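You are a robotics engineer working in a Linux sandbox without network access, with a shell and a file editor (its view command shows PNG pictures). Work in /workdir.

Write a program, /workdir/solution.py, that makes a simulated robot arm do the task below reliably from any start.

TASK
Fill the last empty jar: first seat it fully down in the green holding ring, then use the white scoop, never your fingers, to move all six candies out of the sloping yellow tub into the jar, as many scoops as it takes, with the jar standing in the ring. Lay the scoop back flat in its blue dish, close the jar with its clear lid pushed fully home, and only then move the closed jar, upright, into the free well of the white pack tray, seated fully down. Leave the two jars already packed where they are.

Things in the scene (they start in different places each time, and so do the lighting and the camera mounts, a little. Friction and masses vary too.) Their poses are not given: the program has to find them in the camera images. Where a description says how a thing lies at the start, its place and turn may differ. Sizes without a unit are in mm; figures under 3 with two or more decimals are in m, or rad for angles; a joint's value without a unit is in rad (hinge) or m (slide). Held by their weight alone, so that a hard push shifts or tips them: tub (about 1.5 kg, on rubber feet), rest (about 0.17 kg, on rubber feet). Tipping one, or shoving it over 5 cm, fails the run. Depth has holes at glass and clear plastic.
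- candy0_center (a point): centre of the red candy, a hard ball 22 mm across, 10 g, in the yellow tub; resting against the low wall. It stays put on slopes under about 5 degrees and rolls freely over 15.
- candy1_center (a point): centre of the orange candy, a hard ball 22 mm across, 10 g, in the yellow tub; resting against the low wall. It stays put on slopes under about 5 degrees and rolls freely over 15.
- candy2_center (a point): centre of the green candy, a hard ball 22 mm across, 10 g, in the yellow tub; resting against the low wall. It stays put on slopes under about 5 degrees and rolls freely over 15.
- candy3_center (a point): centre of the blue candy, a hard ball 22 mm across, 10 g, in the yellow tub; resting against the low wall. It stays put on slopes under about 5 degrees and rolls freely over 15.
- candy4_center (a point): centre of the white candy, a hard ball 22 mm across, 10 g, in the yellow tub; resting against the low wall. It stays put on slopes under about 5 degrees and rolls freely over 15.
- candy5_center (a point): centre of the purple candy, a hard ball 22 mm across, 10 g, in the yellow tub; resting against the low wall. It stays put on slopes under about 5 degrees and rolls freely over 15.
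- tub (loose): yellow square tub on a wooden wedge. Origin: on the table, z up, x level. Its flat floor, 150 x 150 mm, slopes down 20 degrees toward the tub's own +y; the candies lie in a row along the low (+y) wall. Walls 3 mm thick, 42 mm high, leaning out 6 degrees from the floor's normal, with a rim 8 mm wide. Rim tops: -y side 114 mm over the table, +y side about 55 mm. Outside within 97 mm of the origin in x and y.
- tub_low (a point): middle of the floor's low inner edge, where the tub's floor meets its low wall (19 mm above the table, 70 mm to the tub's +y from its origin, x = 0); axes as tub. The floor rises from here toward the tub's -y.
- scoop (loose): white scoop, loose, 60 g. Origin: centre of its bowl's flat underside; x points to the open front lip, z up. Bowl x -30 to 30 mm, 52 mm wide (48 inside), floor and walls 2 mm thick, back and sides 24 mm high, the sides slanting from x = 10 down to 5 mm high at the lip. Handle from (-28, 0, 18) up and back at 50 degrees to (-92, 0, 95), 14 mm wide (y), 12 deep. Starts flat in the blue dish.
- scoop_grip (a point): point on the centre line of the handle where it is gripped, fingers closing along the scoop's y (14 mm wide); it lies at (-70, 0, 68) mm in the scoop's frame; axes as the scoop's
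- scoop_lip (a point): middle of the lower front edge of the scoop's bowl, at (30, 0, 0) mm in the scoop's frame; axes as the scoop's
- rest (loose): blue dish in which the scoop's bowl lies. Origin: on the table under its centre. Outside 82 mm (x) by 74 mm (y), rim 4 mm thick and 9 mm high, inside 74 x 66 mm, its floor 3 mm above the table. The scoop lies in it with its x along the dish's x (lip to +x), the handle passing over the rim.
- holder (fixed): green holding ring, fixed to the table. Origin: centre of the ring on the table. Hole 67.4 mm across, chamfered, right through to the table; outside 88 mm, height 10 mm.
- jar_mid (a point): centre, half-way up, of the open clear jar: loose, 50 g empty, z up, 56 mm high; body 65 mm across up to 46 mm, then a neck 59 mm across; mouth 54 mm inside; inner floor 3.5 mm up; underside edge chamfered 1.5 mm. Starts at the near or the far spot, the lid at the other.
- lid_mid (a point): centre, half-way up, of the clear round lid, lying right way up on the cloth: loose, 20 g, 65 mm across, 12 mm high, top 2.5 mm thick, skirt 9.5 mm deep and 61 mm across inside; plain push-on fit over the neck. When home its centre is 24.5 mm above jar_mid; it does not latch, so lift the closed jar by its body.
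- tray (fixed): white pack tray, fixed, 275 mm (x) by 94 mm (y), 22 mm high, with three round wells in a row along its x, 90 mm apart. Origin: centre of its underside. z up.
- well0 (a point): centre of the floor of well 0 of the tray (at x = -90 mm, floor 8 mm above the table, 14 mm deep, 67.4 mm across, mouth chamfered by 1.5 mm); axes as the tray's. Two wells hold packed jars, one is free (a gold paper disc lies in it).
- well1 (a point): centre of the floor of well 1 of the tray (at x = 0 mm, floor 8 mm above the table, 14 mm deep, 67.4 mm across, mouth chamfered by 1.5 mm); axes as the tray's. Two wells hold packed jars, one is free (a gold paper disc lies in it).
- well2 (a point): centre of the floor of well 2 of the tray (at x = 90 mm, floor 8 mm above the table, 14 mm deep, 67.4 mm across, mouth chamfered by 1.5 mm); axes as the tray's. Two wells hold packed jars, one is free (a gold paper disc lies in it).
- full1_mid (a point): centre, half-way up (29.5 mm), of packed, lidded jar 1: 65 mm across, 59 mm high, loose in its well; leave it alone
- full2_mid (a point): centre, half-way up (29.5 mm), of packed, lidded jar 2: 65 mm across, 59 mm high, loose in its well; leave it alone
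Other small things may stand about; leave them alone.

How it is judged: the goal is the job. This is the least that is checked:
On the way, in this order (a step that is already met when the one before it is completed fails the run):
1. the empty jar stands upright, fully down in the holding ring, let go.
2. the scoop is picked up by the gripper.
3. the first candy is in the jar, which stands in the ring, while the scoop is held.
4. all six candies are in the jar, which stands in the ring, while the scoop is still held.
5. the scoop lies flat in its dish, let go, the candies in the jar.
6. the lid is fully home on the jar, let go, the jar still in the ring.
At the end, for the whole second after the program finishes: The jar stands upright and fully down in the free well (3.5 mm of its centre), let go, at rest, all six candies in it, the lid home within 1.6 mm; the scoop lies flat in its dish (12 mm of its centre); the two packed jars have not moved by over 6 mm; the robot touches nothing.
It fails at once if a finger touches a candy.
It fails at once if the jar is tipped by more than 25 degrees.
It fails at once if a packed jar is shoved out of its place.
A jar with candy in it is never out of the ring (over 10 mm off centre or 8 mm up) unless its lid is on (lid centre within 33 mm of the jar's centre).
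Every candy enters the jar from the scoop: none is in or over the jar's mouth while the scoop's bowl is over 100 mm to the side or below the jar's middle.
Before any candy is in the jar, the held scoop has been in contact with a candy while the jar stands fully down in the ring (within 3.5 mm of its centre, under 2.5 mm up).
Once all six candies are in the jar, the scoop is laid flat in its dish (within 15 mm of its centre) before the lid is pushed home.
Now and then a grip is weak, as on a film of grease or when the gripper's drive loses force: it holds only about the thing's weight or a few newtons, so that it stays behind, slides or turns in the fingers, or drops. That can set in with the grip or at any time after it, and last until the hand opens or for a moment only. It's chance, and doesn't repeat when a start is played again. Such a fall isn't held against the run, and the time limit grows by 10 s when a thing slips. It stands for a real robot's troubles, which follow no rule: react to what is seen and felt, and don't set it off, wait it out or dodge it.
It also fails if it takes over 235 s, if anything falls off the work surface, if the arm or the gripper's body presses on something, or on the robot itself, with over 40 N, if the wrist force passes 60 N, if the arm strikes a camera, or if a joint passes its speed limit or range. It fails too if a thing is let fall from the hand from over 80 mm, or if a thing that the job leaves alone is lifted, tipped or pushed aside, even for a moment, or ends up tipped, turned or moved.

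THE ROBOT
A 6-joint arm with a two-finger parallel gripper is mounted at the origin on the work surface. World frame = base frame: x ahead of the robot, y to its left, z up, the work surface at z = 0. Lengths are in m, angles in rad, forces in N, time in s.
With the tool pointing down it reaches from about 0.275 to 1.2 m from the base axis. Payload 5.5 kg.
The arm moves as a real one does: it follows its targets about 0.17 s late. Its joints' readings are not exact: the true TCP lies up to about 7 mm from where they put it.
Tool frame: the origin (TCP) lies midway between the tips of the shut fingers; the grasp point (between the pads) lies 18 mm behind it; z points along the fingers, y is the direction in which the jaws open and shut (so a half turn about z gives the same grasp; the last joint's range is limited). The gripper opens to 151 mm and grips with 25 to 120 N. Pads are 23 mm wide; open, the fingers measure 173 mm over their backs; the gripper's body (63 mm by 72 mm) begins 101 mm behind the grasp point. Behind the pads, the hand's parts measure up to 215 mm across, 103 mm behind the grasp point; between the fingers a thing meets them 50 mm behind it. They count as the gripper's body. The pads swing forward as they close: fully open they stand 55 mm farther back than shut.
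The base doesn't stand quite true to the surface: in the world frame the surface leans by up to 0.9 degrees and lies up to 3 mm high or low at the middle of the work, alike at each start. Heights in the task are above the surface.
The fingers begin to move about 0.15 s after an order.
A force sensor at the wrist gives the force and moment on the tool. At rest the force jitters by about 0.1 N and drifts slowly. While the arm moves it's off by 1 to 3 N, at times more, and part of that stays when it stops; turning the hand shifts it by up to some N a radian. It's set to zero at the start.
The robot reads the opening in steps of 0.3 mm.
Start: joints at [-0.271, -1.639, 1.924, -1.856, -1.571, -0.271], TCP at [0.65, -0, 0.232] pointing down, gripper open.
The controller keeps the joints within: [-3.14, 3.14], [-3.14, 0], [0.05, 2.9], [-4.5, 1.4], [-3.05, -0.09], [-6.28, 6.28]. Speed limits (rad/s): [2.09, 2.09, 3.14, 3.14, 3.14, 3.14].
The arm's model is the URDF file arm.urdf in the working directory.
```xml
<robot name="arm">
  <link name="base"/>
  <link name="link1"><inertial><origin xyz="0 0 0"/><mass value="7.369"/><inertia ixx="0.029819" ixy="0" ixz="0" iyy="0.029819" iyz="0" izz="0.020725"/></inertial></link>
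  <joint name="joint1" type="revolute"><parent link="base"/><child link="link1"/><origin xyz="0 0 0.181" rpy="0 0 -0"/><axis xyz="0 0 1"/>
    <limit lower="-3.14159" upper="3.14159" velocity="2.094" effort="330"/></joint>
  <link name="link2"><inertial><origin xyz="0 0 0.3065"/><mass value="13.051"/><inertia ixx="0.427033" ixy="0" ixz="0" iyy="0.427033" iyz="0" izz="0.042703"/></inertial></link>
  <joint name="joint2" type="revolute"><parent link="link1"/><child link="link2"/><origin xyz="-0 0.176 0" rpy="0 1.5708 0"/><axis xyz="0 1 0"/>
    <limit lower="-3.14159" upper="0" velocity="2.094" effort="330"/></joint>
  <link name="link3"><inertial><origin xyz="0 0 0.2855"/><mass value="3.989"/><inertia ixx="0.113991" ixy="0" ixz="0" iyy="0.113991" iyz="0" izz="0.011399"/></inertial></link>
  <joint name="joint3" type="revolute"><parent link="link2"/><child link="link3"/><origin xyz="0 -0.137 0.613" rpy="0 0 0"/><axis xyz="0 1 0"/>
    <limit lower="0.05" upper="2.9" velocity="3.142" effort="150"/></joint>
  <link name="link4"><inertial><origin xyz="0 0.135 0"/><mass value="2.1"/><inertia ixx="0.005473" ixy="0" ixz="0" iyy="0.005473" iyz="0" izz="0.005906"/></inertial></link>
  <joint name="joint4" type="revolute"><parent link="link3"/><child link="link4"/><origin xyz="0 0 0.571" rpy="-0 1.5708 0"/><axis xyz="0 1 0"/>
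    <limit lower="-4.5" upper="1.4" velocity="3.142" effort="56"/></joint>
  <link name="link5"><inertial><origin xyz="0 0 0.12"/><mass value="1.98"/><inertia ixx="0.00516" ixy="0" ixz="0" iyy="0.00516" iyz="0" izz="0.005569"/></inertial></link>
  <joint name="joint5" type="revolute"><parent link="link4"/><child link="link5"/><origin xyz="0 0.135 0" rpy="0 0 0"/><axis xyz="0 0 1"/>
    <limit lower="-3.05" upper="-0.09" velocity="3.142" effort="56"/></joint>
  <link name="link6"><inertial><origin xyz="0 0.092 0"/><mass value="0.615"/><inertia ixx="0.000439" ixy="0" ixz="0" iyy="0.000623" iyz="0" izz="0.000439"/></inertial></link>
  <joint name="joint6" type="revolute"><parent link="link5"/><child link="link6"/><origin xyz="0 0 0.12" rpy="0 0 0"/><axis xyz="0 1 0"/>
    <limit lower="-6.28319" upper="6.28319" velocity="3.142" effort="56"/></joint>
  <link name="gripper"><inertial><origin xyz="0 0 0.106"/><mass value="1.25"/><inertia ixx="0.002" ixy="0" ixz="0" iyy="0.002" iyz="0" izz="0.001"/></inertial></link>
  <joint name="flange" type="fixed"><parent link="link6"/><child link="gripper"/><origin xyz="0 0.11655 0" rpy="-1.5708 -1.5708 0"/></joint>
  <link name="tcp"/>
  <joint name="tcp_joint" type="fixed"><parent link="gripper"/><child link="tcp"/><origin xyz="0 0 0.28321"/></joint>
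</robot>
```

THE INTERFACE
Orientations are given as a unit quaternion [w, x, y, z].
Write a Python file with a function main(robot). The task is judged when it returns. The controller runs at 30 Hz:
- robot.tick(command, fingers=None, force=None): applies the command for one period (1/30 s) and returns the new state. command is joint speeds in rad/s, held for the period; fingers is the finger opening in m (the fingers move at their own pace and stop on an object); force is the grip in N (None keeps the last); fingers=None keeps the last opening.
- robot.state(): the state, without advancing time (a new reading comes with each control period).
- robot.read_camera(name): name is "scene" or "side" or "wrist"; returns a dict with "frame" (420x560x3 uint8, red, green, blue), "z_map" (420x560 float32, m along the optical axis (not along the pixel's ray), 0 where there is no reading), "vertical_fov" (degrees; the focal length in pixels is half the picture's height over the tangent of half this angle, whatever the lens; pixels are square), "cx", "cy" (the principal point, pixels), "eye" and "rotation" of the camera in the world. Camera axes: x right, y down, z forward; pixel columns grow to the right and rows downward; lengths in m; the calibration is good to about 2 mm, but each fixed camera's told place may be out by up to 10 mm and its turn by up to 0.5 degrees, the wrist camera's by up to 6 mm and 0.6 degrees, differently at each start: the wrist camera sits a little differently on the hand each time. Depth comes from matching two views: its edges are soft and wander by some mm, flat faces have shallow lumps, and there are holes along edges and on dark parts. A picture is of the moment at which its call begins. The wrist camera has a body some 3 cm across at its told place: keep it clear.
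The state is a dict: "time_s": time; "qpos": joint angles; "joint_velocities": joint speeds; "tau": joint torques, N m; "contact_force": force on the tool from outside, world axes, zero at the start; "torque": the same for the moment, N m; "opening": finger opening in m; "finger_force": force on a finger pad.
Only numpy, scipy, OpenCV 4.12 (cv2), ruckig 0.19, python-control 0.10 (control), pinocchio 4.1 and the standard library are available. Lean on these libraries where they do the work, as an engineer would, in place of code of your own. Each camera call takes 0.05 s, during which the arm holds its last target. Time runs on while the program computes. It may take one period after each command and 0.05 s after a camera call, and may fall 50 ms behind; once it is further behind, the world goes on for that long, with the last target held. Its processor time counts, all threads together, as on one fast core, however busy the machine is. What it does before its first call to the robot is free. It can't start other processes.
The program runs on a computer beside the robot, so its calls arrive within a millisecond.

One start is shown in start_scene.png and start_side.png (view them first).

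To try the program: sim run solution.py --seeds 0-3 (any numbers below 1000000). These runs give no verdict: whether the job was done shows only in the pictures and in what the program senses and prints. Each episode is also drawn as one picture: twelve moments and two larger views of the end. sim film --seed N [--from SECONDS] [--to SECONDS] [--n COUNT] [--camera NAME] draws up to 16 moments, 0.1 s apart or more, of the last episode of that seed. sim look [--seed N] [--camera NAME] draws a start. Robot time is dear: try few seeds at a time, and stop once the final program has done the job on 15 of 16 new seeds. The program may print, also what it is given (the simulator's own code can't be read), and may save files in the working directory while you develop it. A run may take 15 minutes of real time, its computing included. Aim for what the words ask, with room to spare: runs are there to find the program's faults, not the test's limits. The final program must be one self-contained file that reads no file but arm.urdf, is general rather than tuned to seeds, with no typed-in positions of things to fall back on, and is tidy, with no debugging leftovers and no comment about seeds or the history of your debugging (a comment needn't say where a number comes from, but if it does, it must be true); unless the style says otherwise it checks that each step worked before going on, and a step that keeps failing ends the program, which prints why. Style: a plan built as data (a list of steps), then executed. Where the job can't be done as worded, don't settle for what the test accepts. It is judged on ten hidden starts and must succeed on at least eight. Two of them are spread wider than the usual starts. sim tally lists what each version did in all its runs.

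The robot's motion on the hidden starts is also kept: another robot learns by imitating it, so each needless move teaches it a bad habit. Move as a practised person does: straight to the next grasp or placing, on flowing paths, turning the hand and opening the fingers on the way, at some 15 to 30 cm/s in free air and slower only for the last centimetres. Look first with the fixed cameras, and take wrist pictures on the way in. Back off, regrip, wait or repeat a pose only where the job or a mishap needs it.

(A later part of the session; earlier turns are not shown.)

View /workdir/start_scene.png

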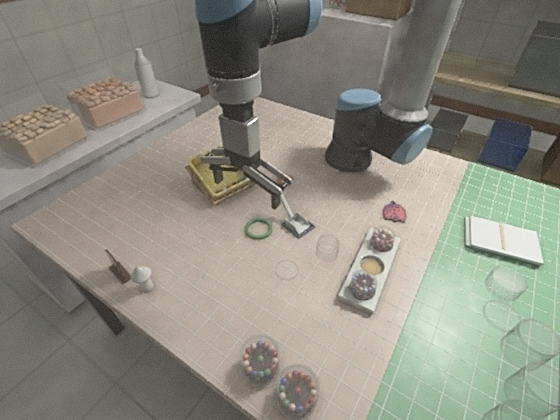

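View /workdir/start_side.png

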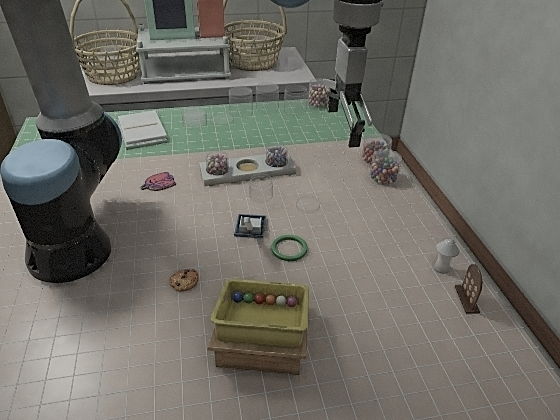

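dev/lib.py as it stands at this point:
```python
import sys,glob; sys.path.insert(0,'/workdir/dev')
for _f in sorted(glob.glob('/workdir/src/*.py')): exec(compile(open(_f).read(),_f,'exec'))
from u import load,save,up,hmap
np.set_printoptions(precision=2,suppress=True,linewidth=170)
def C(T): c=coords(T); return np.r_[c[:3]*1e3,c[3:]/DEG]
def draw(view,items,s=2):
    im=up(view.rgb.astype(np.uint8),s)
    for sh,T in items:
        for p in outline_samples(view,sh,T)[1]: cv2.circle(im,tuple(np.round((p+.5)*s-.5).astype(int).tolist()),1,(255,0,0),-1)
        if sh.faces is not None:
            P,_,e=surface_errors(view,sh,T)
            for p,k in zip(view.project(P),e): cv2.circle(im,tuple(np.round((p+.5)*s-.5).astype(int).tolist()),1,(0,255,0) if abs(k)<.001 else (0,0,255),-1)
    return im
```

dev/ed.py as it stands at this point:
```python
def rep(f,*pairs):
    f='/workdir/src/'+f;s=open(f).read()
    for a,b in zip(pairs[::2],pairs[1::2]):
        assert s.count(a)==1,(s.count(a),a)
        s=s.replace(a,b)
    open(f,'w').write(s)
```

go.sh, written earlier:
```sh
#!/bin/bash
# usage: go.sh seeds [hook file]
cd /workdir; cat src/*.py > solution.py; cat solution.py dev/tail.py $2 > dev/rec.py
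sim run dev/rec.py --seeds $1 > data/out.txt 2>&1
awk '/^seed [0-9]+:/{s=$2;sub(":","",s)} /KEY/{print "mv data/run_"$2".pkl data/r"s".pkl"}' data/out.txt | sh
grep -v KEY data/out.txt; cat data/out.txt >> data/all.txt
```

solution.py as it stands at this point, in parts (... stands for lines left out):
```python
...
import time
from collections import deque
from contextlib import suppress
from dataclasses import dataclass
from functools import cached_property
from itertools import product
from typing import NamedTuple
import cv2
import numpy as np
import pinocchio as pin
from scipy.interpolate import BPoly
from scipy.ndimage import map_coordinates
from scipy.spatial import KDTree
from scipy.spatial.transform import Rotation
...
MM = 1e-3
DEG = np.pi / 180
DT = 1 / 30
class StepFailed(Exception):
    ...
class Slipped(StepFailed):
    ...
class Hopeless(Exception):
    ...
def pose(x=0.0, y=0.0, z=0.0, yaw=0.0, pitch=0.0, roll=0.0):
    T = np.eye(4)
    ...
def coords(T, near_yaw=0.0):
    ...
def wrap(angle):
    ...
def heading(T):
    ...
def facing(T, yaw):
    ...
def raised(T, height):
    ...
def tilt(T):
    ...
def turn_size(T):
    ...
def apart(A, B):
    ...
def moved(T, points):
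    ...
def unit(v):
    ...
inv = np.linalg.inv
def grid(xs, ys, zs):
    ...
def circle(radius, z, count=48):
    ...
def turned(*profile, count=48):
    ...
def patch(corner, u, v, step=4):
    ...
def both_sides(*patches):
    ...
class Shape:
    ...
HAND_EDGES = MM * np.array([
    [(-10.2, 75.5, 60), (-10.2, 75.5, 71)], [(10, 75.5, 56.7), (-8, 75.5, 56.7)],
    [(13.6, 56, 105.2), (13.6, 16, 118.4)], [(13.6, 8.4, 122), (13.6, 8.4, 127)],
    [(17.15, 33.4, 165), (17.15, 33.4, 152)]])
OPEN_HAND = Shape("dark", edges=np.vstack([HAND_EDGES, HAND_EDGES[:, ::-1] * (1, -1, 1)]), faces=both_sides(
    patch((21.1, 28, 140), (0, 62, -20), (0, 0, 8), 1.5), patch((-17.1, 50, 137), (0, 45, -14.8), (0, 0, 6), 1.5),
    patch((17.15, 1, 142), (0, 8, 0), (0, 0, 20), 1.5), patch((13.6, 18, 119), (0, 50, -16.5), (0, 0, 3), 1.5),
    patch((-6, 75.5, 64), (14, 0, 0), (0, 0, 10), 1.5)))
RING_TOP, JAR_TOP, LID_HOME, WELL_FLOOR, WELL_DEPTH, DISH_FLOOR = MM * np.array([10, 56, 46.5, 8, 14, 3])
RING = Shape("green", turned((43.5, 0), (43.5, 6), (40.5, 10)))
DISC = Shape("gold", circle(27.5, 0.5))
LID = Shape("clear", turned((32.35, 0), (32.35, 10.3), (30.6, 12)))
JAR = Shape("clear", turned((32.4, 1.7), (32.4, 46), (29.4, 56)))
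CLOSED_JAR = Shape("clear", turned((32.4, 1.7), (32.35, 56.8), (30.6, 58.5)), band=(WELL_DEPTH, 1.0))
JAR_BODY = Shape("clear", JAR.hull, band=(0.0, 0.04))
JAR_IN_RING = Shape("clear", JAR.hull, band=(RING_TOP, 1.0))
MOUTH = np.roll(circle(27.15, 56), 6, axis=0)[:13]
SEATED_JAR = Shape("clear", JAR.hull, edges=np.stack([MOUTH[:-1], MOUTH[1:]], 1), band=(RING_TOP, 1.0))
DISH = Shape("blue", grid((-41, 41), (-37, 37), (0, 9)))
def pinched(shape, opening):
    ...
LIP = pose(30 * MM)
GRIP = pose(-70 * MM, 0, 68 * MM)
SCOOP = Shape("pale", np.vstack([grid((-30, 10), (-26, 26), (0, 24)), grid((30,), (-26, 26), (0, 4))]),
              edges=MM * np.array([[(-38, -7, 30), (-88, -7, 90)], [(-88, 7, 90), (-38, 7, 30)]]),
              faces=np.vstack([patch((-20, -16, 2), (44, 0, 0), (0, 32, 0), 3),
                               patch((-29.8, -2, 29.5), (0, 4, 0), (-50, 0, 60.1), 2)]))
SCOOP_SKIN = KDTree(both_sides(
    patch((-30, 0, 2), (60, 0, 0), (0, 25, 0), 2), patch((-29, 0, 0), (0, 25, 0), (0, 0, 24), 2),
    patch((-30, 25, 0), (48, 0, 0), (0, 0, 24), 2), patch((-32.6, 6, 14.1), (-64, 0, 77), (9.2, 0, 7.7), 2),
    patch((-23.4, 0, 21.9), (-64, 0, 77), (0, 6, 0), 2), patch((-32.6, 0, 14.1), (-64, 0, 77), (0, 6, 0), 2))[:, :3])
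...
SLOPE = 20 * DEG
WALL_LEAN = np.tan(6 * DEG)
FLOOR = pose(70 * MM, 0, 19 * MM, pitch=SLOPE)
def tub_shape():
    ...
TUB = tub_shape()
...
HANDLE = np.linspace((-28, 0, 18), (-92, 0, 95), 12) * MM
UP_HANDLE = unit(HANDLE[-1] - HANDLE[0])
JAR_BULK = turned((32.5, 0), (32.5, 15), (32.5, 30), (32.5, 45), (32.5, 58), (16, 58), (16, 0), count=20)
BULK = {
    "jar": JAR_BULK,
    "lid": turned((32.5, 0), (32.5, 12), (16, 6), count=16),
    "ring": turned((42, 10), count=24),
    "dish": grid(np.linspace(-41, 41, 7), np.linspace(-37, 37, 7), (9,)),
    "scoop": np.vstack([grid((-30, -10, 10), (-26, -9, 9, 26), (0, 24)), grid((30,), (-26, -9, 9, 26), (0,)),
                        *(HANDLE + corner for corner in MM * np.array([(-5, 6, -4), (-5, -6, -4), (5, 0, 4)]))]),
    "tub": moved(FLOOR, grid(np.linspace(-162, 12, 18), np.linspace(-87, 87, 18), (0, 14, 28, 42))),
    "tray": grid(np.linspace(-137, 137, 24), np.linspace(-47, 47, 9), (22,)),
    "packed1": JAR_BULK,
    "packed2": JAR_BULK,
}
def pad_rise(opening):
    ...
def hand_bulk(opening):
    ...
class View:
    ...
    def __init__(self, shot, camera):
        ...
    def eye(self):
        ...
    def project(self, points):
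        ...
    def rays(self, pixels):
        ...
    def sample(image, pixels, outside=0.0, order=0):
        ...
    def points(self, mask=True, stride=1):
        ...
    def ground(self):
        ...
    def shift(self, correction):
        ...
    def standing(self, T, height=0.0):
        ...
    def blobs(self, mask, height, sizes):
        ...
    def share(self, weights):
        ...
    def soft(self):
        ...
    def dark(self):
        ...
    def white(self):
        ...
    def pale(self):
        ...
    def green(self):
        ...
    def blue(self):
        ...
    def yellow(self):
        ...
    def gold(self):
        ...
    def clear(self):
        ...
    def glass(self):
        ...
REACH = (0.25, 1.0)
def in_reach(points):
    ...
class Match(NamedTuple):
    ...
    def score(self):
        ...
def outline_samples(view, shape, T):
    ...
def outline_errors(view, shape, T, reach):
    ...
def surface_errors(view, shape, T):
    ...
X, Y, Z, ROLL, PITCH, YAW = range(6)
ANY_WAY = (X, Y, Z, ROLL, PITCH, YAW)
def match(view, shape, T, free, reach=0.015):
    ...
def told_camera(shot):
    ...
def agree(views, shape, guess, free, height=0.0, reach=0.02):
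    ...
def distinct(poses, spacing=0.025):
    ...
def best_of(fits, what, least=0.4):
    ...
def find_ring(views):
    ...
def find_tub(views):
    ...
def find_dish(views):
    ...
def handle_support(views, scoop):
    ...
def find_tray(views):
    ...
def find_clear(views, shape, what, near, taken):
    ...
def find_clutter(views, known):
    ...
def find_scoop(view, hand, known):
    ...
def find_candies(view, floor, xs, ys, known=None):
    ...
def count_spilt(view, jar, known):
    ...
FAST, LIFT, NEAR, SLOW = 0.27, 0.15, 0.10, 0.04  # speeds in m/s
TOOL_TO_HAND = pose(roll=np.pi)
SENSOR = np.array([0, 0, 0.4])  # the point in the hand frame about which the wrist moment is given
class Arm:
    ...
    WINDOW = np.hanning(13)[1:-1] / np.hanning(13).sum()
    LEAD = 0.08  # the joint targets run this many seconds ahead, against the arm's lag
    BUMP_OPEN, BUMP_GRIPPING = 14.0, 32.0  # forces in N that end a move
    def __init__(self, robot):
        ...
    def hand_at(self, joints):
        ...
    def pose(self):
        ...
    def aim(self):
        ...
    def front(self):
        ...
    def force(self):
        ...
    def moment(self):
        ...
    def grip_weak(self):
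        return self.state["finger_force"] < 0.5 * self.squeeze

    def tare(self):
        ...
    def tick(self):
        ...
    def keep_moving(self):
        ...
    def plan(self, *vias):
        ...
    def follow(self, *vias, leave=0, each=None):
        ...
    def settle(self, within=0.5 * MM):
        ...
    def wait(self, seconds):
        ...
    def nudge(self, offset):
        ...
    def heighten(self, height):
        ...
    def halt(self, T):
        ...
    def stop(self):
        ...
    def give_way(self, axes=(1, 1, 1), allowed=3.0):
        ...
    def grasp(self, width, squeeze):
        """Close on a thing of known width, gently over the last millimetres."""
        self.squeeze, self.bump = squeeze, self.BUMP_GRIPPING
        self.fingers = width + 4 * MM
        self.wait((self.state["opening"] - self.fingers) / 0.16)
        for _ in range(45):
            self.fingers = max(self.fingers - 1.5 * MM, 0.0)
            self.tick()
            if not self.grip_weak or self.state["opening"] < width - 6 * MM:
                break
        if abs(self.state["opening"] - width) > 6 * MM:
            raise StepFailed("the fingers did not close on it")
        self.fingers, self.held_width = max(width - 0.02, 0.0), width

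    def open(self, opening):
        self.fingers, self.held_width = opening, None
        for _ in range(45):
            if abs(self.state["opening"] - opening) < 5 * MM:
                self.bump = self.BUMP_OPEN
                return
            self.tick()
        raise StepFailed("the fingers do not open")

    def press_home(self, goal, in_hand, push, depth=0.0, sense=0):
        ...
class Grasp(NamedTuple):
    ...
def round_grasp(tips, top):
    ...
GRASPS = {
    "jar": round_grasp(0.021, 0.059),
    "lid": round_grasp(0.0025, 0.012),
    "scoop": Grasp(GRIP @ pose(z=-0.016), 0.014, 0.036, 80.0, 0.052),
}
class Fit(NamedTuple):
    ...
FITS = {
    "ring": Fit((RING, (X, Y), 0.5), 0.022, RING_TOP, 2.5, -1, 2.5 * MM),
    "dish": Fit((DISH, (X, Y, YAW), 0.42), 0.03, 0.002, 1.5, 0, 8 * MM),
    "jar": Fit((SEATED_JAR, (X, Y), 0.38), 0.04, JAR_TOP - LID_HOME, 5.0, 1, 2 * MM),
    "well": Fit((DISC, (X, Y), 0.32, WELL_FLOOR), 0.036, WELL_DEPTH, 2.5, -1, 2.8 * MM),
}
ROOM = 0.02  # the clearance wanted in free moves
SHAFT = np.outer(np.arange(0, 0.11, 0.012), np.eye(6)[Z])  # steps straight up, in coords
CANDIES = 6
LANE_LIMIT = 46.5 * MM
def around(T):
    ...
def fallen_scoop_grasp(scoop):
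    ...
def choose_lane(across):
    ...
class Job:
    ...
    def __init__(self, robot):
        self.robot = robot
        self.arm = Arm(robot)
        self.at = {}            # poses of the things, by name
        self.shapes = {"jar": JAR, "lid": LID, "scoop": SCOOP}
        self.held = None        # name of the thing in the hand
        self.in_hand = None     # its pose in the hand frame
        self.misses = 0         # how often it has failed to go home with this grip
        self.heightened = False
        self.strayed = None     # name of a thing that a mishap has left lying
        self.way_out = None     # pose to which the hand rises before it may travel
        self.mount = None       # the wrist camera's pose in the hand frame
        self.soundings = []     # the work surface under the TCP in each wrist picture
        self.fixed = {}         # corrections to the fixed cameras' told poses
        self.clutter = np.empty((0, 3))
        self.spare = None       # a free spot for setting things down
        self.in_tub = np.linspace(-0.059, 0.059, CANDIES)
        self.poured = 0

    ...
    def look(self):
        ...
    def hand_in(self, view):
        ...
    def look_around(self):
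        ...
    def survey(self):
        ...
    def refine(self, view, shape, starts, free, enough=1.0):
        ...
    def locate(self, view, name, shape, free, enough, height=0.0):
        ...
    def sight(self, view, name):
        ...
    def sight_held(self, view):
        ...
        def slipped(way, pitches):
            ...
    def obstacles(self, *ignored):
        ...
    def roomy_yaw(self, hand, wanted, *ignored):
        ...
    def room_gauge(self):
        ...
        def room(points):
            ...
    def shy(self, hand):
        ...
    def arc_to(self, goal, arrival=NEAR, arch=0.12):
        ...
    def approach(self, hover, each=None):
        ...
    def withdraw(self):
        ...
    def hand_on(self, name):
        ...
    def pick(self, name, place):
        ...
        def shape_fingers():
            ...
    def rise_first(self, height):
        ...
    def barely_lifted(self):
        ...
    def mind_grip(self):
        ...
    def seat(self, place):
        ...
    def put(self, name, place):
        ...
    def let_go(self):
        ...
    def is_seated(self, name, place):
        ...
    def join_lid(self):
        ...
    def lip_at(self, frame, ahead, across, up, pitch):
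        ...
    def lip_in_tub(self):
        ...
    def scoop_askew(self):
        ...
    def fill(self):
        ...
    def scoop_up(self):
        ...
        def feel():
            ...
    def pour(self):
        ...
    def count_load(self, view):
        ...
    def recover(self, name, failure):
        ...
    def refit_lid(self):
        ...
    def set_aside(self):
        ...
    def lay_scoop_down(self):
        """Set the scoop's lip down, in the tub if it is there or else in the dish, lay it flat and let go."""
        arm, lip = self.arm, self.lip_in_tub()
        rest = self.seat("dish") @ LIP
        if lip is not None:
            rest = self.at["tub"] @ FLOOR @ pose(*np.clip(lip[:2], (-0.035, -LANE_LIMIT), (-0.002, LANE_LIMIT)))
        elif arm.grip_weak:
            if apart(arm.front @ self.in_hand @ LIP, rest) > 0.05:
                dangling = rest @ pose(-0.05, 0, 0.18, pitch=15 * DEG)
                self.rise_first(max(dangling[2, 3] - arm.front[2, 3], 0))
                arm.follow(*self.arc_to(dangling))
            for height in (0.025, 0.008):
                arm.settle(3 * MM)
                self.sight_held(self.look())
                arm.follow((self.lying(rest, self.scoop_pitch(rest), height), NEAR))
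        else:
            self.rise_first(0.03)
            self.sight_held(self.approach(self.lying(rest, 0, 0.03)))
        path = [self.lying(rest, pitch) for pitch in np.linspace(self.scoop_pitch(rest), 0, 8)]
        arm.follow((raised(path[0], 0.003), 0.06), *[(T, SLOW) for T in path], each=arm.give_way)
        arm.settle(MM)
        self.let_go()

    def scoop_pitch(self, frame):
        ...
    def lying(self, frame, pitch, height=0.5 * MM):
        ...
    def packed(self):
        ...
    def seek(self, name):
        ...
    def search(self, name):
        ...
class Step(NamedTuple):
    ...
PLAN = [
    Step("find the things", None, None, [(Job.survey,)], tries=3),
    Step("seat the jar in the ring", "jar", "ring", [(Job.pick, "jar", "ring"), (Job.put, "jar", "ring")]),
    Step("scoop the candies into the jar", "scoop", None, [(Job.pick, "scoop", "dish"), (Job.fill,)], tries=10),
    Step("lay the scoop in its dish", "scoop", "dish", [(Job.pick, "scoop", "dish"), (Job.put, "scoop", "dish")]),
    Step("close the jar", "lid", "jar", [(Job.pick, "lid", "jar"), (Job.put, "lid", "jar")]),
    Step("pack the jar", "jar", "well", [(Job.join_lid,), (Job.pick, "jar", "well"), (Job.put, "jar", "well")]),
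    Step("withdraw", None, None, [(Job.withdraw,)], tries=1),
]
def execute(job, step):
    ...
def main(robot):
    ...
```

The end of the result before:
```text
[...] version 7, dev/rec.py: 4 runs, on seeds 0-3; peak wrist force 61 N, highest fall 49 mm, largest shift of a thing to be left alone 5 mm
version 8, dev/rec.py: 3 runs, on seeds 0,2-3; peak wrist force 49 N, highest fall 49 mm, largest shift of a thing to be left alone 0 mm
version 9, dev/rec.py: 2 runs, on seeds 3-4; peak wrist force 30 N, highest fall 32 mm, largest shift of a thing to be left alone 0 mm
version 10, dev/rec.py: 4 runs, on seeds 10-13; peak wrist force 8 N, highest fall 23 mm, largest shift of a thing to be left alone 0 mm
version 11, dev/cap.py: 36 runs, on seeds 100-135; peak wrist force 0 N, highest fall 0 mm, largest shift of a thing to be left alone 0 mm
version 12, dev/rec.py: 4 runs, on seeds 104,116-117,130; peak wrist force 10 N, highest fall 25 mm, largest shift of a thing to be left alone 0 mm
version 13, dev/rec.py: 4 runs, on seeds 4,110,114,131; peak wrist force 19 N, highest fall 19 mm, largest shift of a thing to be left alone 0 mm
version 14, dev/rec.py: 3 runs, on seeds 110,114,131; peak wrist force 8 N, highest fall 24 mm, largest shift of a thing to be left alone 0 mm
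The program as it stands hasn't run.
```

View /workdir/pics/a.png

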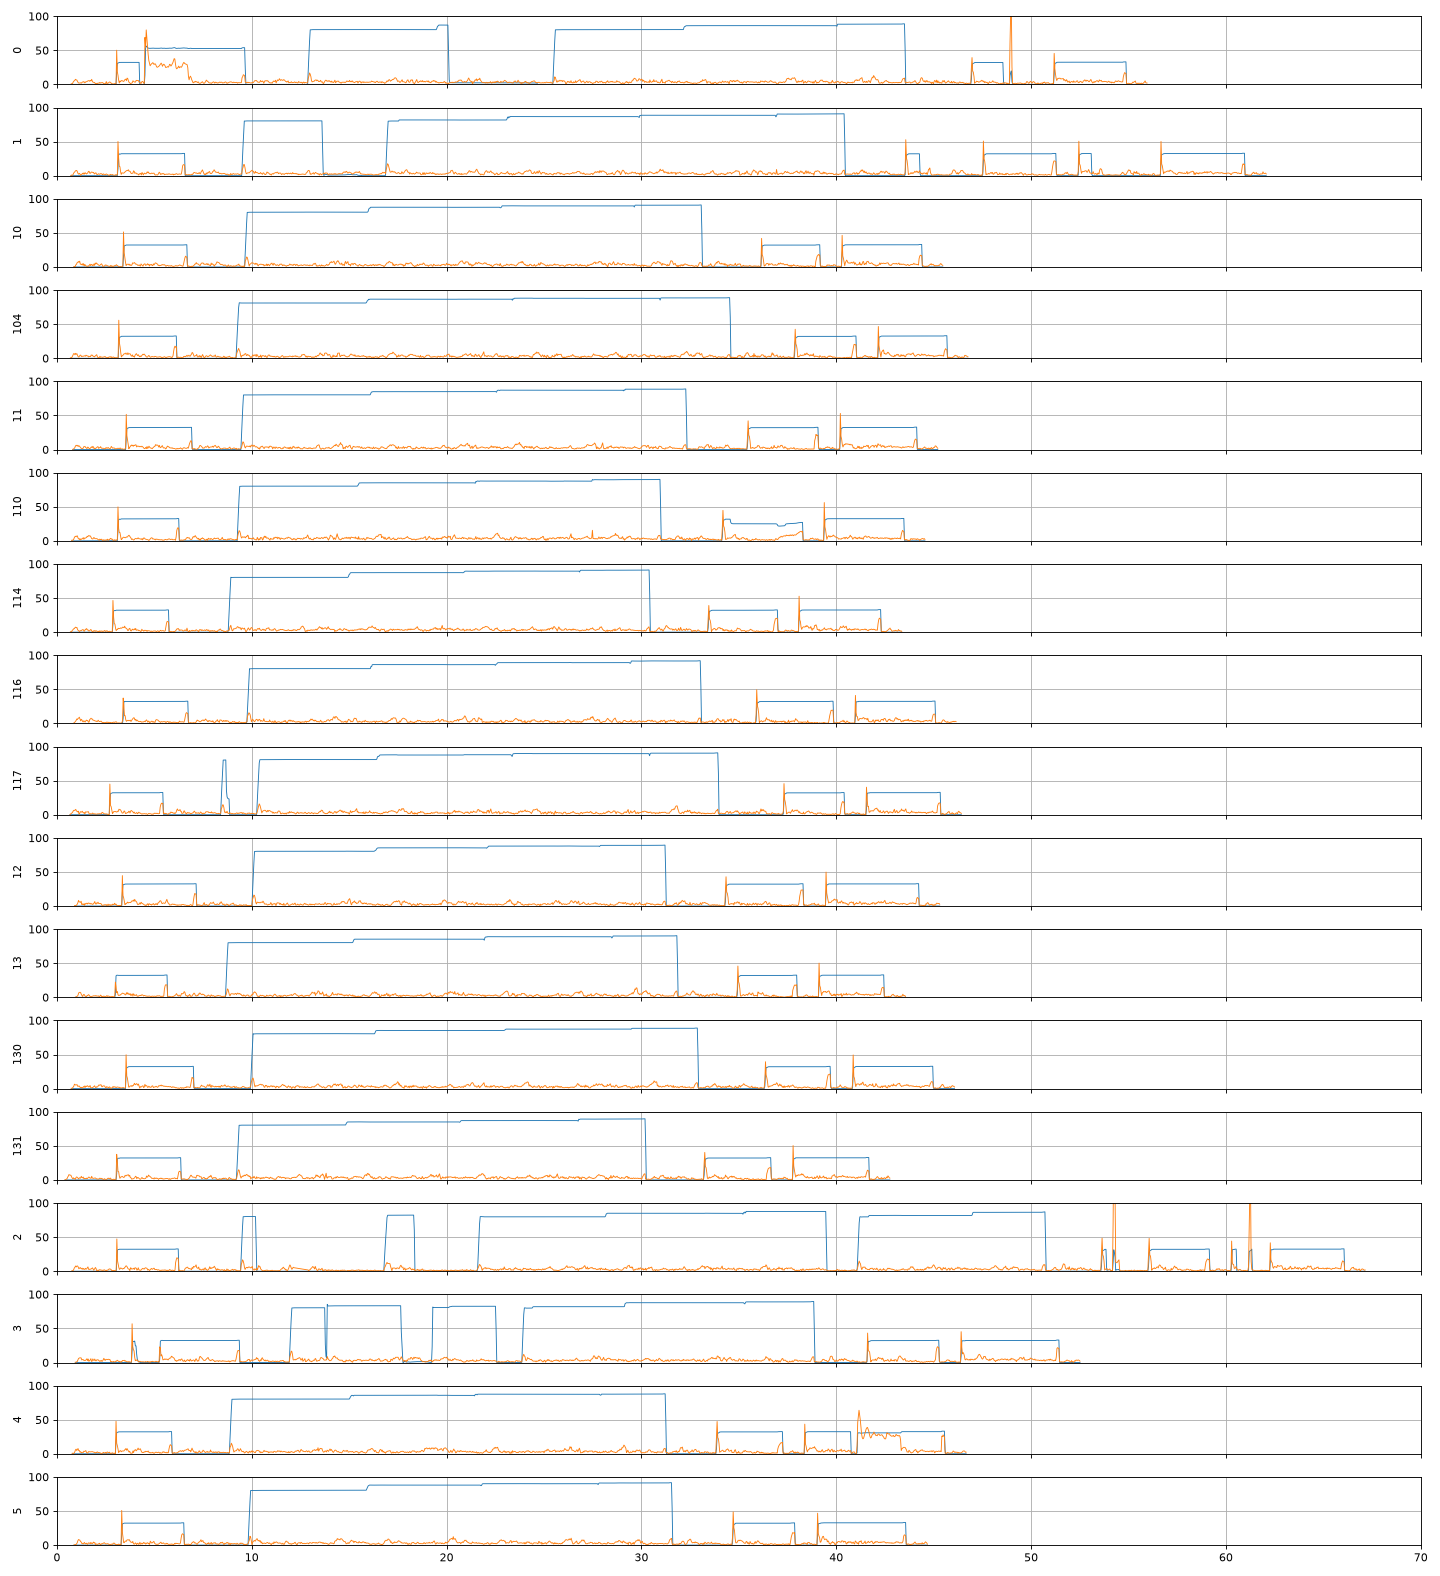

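```bash
cd /workdir; python3 - <<'E'
import sys; sys.path.insert(0,'dev')
from lib import *
for s in (10,11,104,117,110,131):
    L,P,EV=load(f'data/r{s}.pkl');f=np.array([l['finger_force'] for l in L])
    on=np.flatnonzero((f[1:]>1)&(f[:-1]<=1));off=np.flatnonzero((f[1:]<=1)&(f[:-1]>1))
    for a,b in zip(on,off):print(s,f[a+1:a+13].round(0), 'min',f[a+7:b].min().round(1))
E
```

```text
10 [16. 31. 31. 32. 32. 32. 32. 32. 32. 32. 32. 32.] min 32.2
10 [ 1. 23. 43. 63. 80. 80. 80. 80. 80. 80. 80. 80.] min 80.2
10 [21. 31. 31. 31. 32. 32. 32. 32. 32. 32. 32. 32.] min 32.1
10 [20. 31. 31. 32. 32. 32. 32. 33. 33. 33. 33. 33.] min 32.5
11 [17. 31. 31. 32. 32. 32. 32. 32. 32. 32. 32. 32.] min 32.3
11 [23. 43. 64. 80. 80. 80. 80. 80. 80. 80. 80. 80.] min 80.3
11 [ 5. 24. 31. 31. 31. 32. 32. 32. 32. 32. 32. 32.] min 32.1
11 [17. 31. 31. 32. 32. 32. 32. 32. 32. 32. 32. 32.] min 32.5
104 [18. 31. 31. 32. 32. 32. 32. 32. 32. 32. 32. 32.] min 32.3
104 [21. 39. 57. 74. 81. 81. 81. 81. 81. 81. 81. 81.] min 81.0
104 [ 5. 23. 31. 31. 31. 32. 32. 32. 32. 32. 32. 32.] min 32.1
104 [16. 31. 31. 32. 32. 33. 33. 33. 33. 33. 33. 33.] min 32.6
117 [20. 31. 32. 32. 32. 32. 32. 32. 32. 32. 32. 32.] min 32.3
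117 [23. 43. 63. 80. 80. 80. 80. 80. 35. 26. 24. 23.] min 23.4
117 [21. 40. 58. 76. 81. 81. 81. 81. 81. 81. 81. 81.] min 80.8
117 [ 2. 22. 31. 31. 31. 32. 32. 32. 32. 32. 32. 32.] min 32.1
117 [ 8. 31. 32. 32. 32. 32. 32. 32. 32. 32. 32. 32.] min 32.4
110 [14. 31. 32. 32. 32. 32. 32. 32. 32. 32. 32. 32.] min 32.2
110 [23. 44. 65. 80. 80. 80. 80. 80. 80. 80. 80. 80.] min 80.2
110 [ 6. 25. 31. 31. 31. 32. 32. 32. 32. 32. 32. 32.] min 21.7
110 [19. 31. 31. 32. 32. 32. 32. 32. 32. 33. 33. 33.] min 32.5
131 [ 9. 31. 32. 32. 32. 32. 32. 32. 32. 32. 32. 32.] min 32.2
131 [ 4. 23. 43. 63. 80. 80. 80. 80. 80. 80. 80. 80.] min 80.2
131 [ 7. 25. 31. 31. 31. 32. 32. 32. 32. 32. 32. 32.] min 32.1
131 [17. 31. 31. 31. 32. 32. 32. 32. 32. 32. 32. 32.] min 32.4
```

```bash
cd /workdir/dev && python3 - <<'E'
from ed import rep
rep('e_arm.py','< 0.5 * self.squeeze','< 0.9 * self.squeeze','''        for _ in range(45):
            self.fingers = max(''','''        for _ in range(24):
            self.fingers = max(''')
rep('f_job.py','''        elif arm.grip_weak:
            if apart''','''        elif arm.grip_weak or coords(self.in_hand)[PITCH] > 25 * DEG:
            if apart''')
E
cd ..; cat src/*.py > solution.py; python3 -m pyflakes solution.py; awk 'length>120' solution.py; grep -n -i -E "seed|debug|todo|print" solution.py; grep -n "\[3\]\|\[PITCH\]\|\[\[3, 5\]\]" solution.py; dev/go.sh 200-203;  python3 dev/sum.py 200 201 202 203
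```

View /workdir/pics/c.png

```text
1470:            print(f"{step.title}: {failure}")
1480:            print(f"Stopped at '{step.title}': {reason}")
1482:    print("The jar is filled, closed and packed.")
708:            points.append(coords(T, points[-1][3]))
745:        self.recent.extend([coords(T, self.recent[-1][3])] * len(self.WINDOW))
1086:        first = coords(self.shy(start), self.arm.recent[-1][3])
1087:        ends, room = np.array([first, coords(goal, first[3])]), self.room_gauge()
1245:        return lip if inside and max(abs(lip[[3, 5]])) < 12 * DEG else None
1379:        elif arm.grip_weak or coords(self.in_hand)[PITCH] > 25 * DEG:
seed 200: ran (46.5 s, 0.72 s of it while the program computed)
  peaks (forces smoothed over 0.04 s; joint_speed as a share of its limit): {'wrist_N': 8.18, 'joint_speed': 0.35}
  printed:
    The jar is filled, closed and packed.
seed 201: ran (46.55 s, 0.67 s of it while the program computed)
  peaks (forces smoothed over 0.04 s; joint_speed as a share of its limit): {'wrist_N': 7.35, 'joint_speed': 0.43}
  printed:
    The jar is filled, closed and packed.
seed 202: ran (47.33 s, 0.72 s of it while the program computed)
  peaks (forces smoothed over 0.04 s; joint_speed as a share of its limit): {'wrist_N': 7.8, 'joint_speed': 0.5}
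  printed:
    The jar is filled, closed and packed.
seed 203: ran (49.57 s, 0.65 s of it while the program computed)
  peaks (forces smoothed over 0.04 s; joint_speed as a share of its limit): {'wrist_N': 7.81, 'joint_speed': 0.6}
  printed:
    The jar is filled, closed and packed.
seed 200 drawn, picture: /workdir/pics/film_84_200.png
seed 201 drawn, picture: /workdir/pics/film_84_201.png
seed 202 drawn, picture: /workdir/pics/film_84_202.png
seed 203 drawn, picture: /workdir/pics/film_84_203.png
4 run
== seed 200 T 45.2 Fmax 18 at 40.3 weak [] gaps []
  press [(1.2, [0.0, -0.0, 0.7]), (1.0, [-0.0, -0.0, -0.7]), (1.3, [0.1, -0.1, 0.0]), (1.3, [-0.1, 0.0, 0.5])]
  pitch [-0.0, 0.3, 0.2, 0.5, 0.7, 1.3, 1.4, 1.6, 0.0, 0.0] x [0.4, 0.5, 0.5]
   JAR:[100,100] None:[95,99,86,91,84,82] JAR_BODY:[100,100] RING:[92] SCOOP:[91,81,78,84,75,81,79,82,86] TUB:[81,79,80] JAR_IN_RING:[100,100,100] DISH:[55] LID:[100] SEATED_JAR:[49] CLOSED_JAR:[100,84] DISC:[49]
== seed 201 T 45.2 Fmax 16 at 3.0 weak [] gaps []
  press [(1.2, [0.0, -0.1, 0.5]), (0.8, [0.0, 0.0, 0.3]), (1.2, [0.2, -0.2, 0.6]), (1.4, [-0.1, -0.0, 0.3])]
  pitch [-0.0, 0.3, 0.3, 0.8, 0.7, 1.4, 1.3, 1.7, -0.0, 0.0] x [0.4, 0.2, 0.2]
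   JAR:[100,100] None:[99,99,89,91,81,84] JAR_BODY:[100,97] RING:[82] SCOOP:[90,86,72,78,74,80,73,85,83] TUB:[85,85,85] JAR_IN_RING:[97,100,98] DISH:[69] LID:[99] SEATED_JAR:[54] CLOSED_JAR:[100,85] DISC:[41]
== seed 202 T 46.0 Fmax 19 at 40.6 weak [] gaps []
  press [(1.2, [0.0, -0.0, 0.4]), (0.9, [-0.0, 0.0, -0.3]), (1.2, [0.1, -0.1, 0.5]), (1.4, [-0.1, -0.0, 0.2])]
  pitch [-0.0, 0.3, 0.1, 0.9, 0.9, 1.6, 1.7, 1.9, 0.0, 0.0] x [0.6, 0.2, 0.4]
   JAR:[100,100] None:[98,99,91,89,79,81] JAR_BODY:[99,97] RING:[93] SCOOP:[95,86,78,84,78,83,77,84,89] TUB:[83,85,86] JAR_IN_RING:[100,100,100] DISH:[59] LID:[100] SEATED_JAR:[50] CLOSED_JAR:[100,83] DISC:[46]
== seed 203 T 48.3 Fmax 17 at 3.4 weak [] gaps []
  press [(1.2, [0.0, -0.0, 0.4]), (0.8, [-0.0, 0.0, 0.1]), (1.2, [0.2, -0.2, 0.5]), (1.4, [-0.0, -0.0, 0.2])]
  pitch [0.0, 0.6, 0.5, 1.5, 1.2, 1.8, 1.9, 2.3, 0.0, -0.0] x [0.3, 0.2, -0.3]
   JAR:[100,99] None:[98,98,86,86,98,97] JAR_BODY:[99,100] RING:[92] SCOOP:[91,84,71,84,77,86,75,82,87] TUB:[83,85,83] JAR_IN_RING:[100,81,100] DISH:[61] LID:[100] SEATED_JAR:[42] CLOSED_JAR:[99,100] DISC:[39]
```

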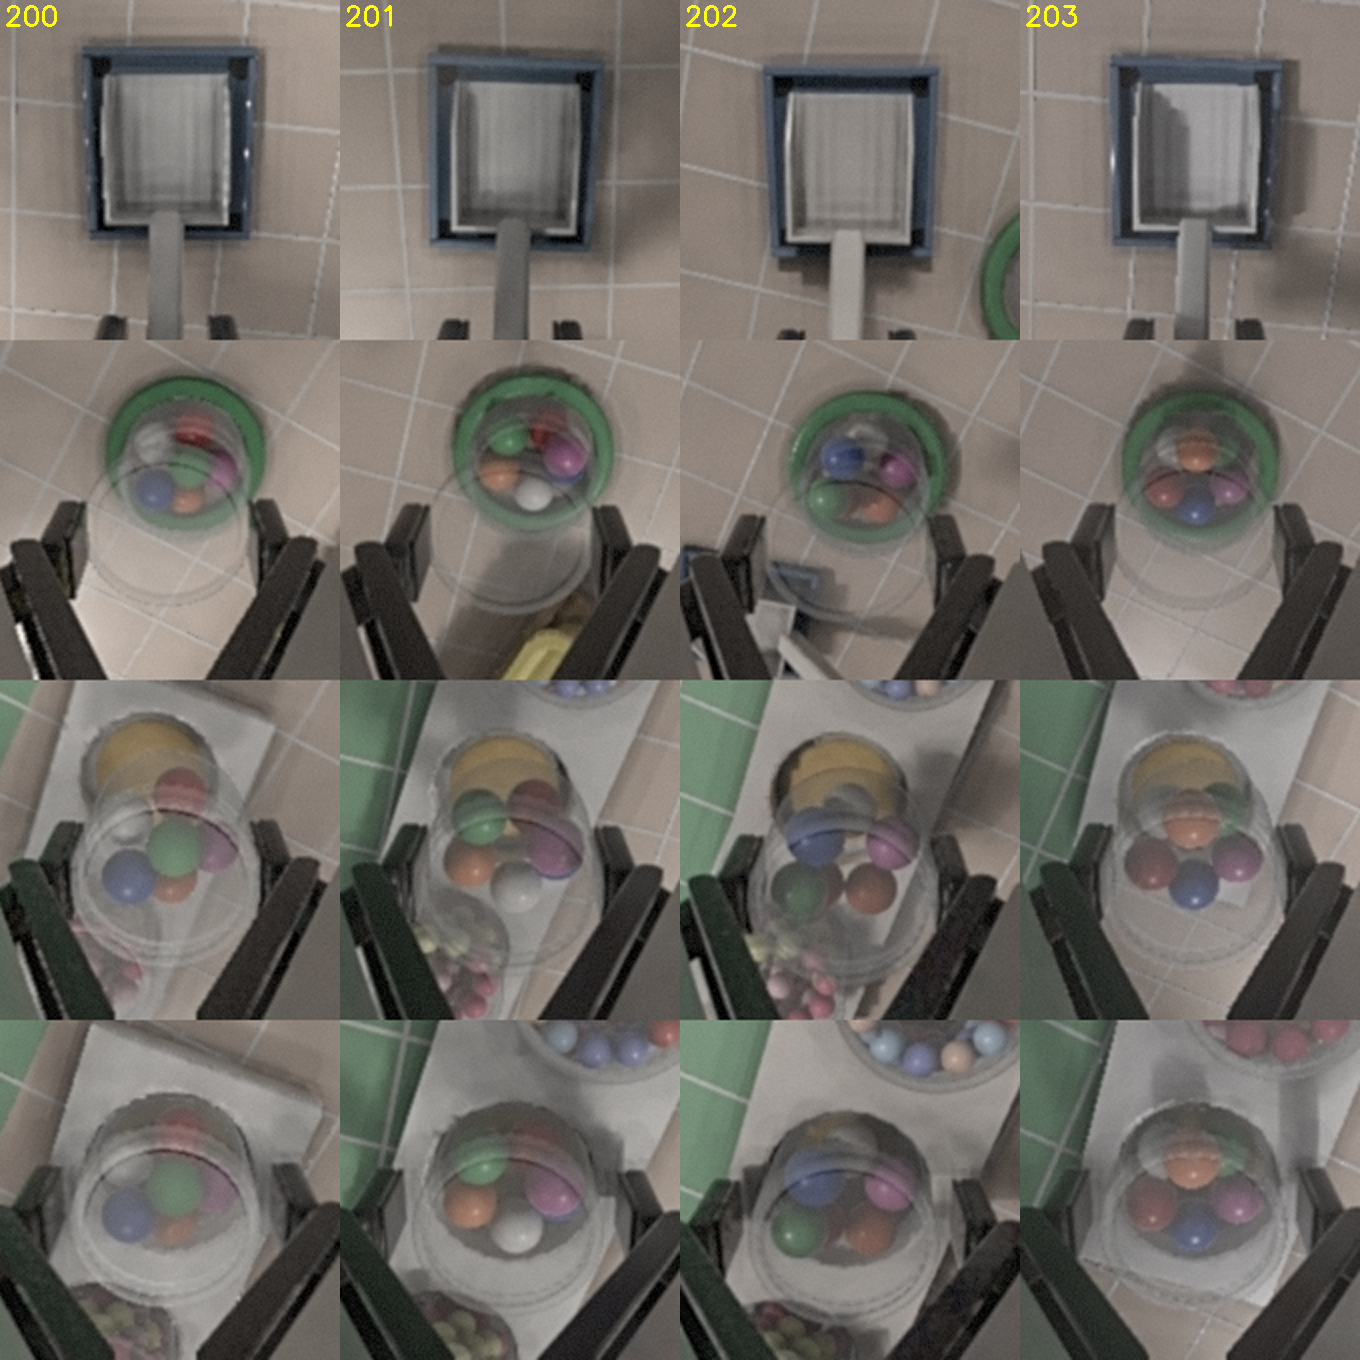

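```bash
cd /workdir/dev && python3 - <<'E'
from ed import rep
rep('f_job.py','coords(self.in_hand)[PITCH] > 25 * DEG','self.scoop_pitch(arm.front) > 25 * DEG',
'''        self.in_tub = np.linspace(-0.059, 0.059, CANDIES)
        self.poured = 0
''','''        self.poured = 0         # candies seen to go into the jar
        self.in_tub = np.linspace(-0.059, 0.059, CANDIES)  # their row along the low wall; measured before each scoop
''')
E
cd ..; cat src/*.py > solution.py; python3 -m pyflakes solution.py; awk 'length>120' solution.py; md5sum solution.py; sim run solution.py --seeds 300-303 | tee -a data/final.txt
cat > dev/ends.py <<'E'
import sys,glob,cv2,numpy as np,os
rows=[]
for s in sys.argv[1:]:
    im=cv2.imread(max(glob.glob(f'/workdir/pics/film_*_{s}.png'),key=os.path.getmtime))[675:1125]
    z=cv2.resize(im[130:280,225:375],(450,450),interpolation=cv2.INTER_CUBIC);cv2.putText(z,s,(5,30),0,1,(0,255,255),2)
    rows.append(np.hstack([z,im]))
cv2.imwrite('/workdir/pics/c.png',np.vstack(rows))
E
python3 dev/ends.py 300 301 302 303
```

View /workdir/pics/c.png

```text
762d8f680594a4f972d5ce2f8ef7fa07  solution.py
seed 300: ran (49.46 s, 0.62 s of it while the program computed)
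  peaks (forces smoothed over 0.04 s; joint_speed as a share of its limit): {'wrist_N': 8.51, 'joint_speed': 0.37}
  printed:
    seat the jar in the ring: the grip on the jar is weak
    The jar is filled, closed and packed.
seed 301: ran (51.72 s, 0.73 s of it while the program computed)
  peaks (forces smoothed over 0.04 s; joint_speed as a share of its limit): {'wrist_N': 8.96, 'joint_speed': 0.42}
  printed:
    seat the jar in the ring: the grip on the jar is weak
    seat the jar in the ring: the grip on the jar is weak
    The jar is filled, closed and packed.
seed 302: ran (44.8 s, 0.88 s of it while the program computed)
  peaks (forces smoothed over 0.04 s; joint_speed as a share of its limit): {'wrist_N': 9.44, 'joint_speed': 0.47}
  printed:
    The jar is filled, closed and packed.
seed 303: ran (47.71 s, 0.72 s of it while the program computed)
  peaks (forces smoothed over 0.04 s; joint_speed as a share of its limit): {'wrist_N': 9.59, 'joint_speed': 0.49}
  printed:
    The jar is filled, closed and packed.
seed 300 drawn, picture: /workdir/pics/film_88_300.png
seed 301 drawn, picture: /workdir/pics/film_88_301.png
seed 302 drawn, picture: /workdir/pics/film_88_302.png
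seed 303 drawn, picture: /workdir/pics/film_88_303.png
4 run
```

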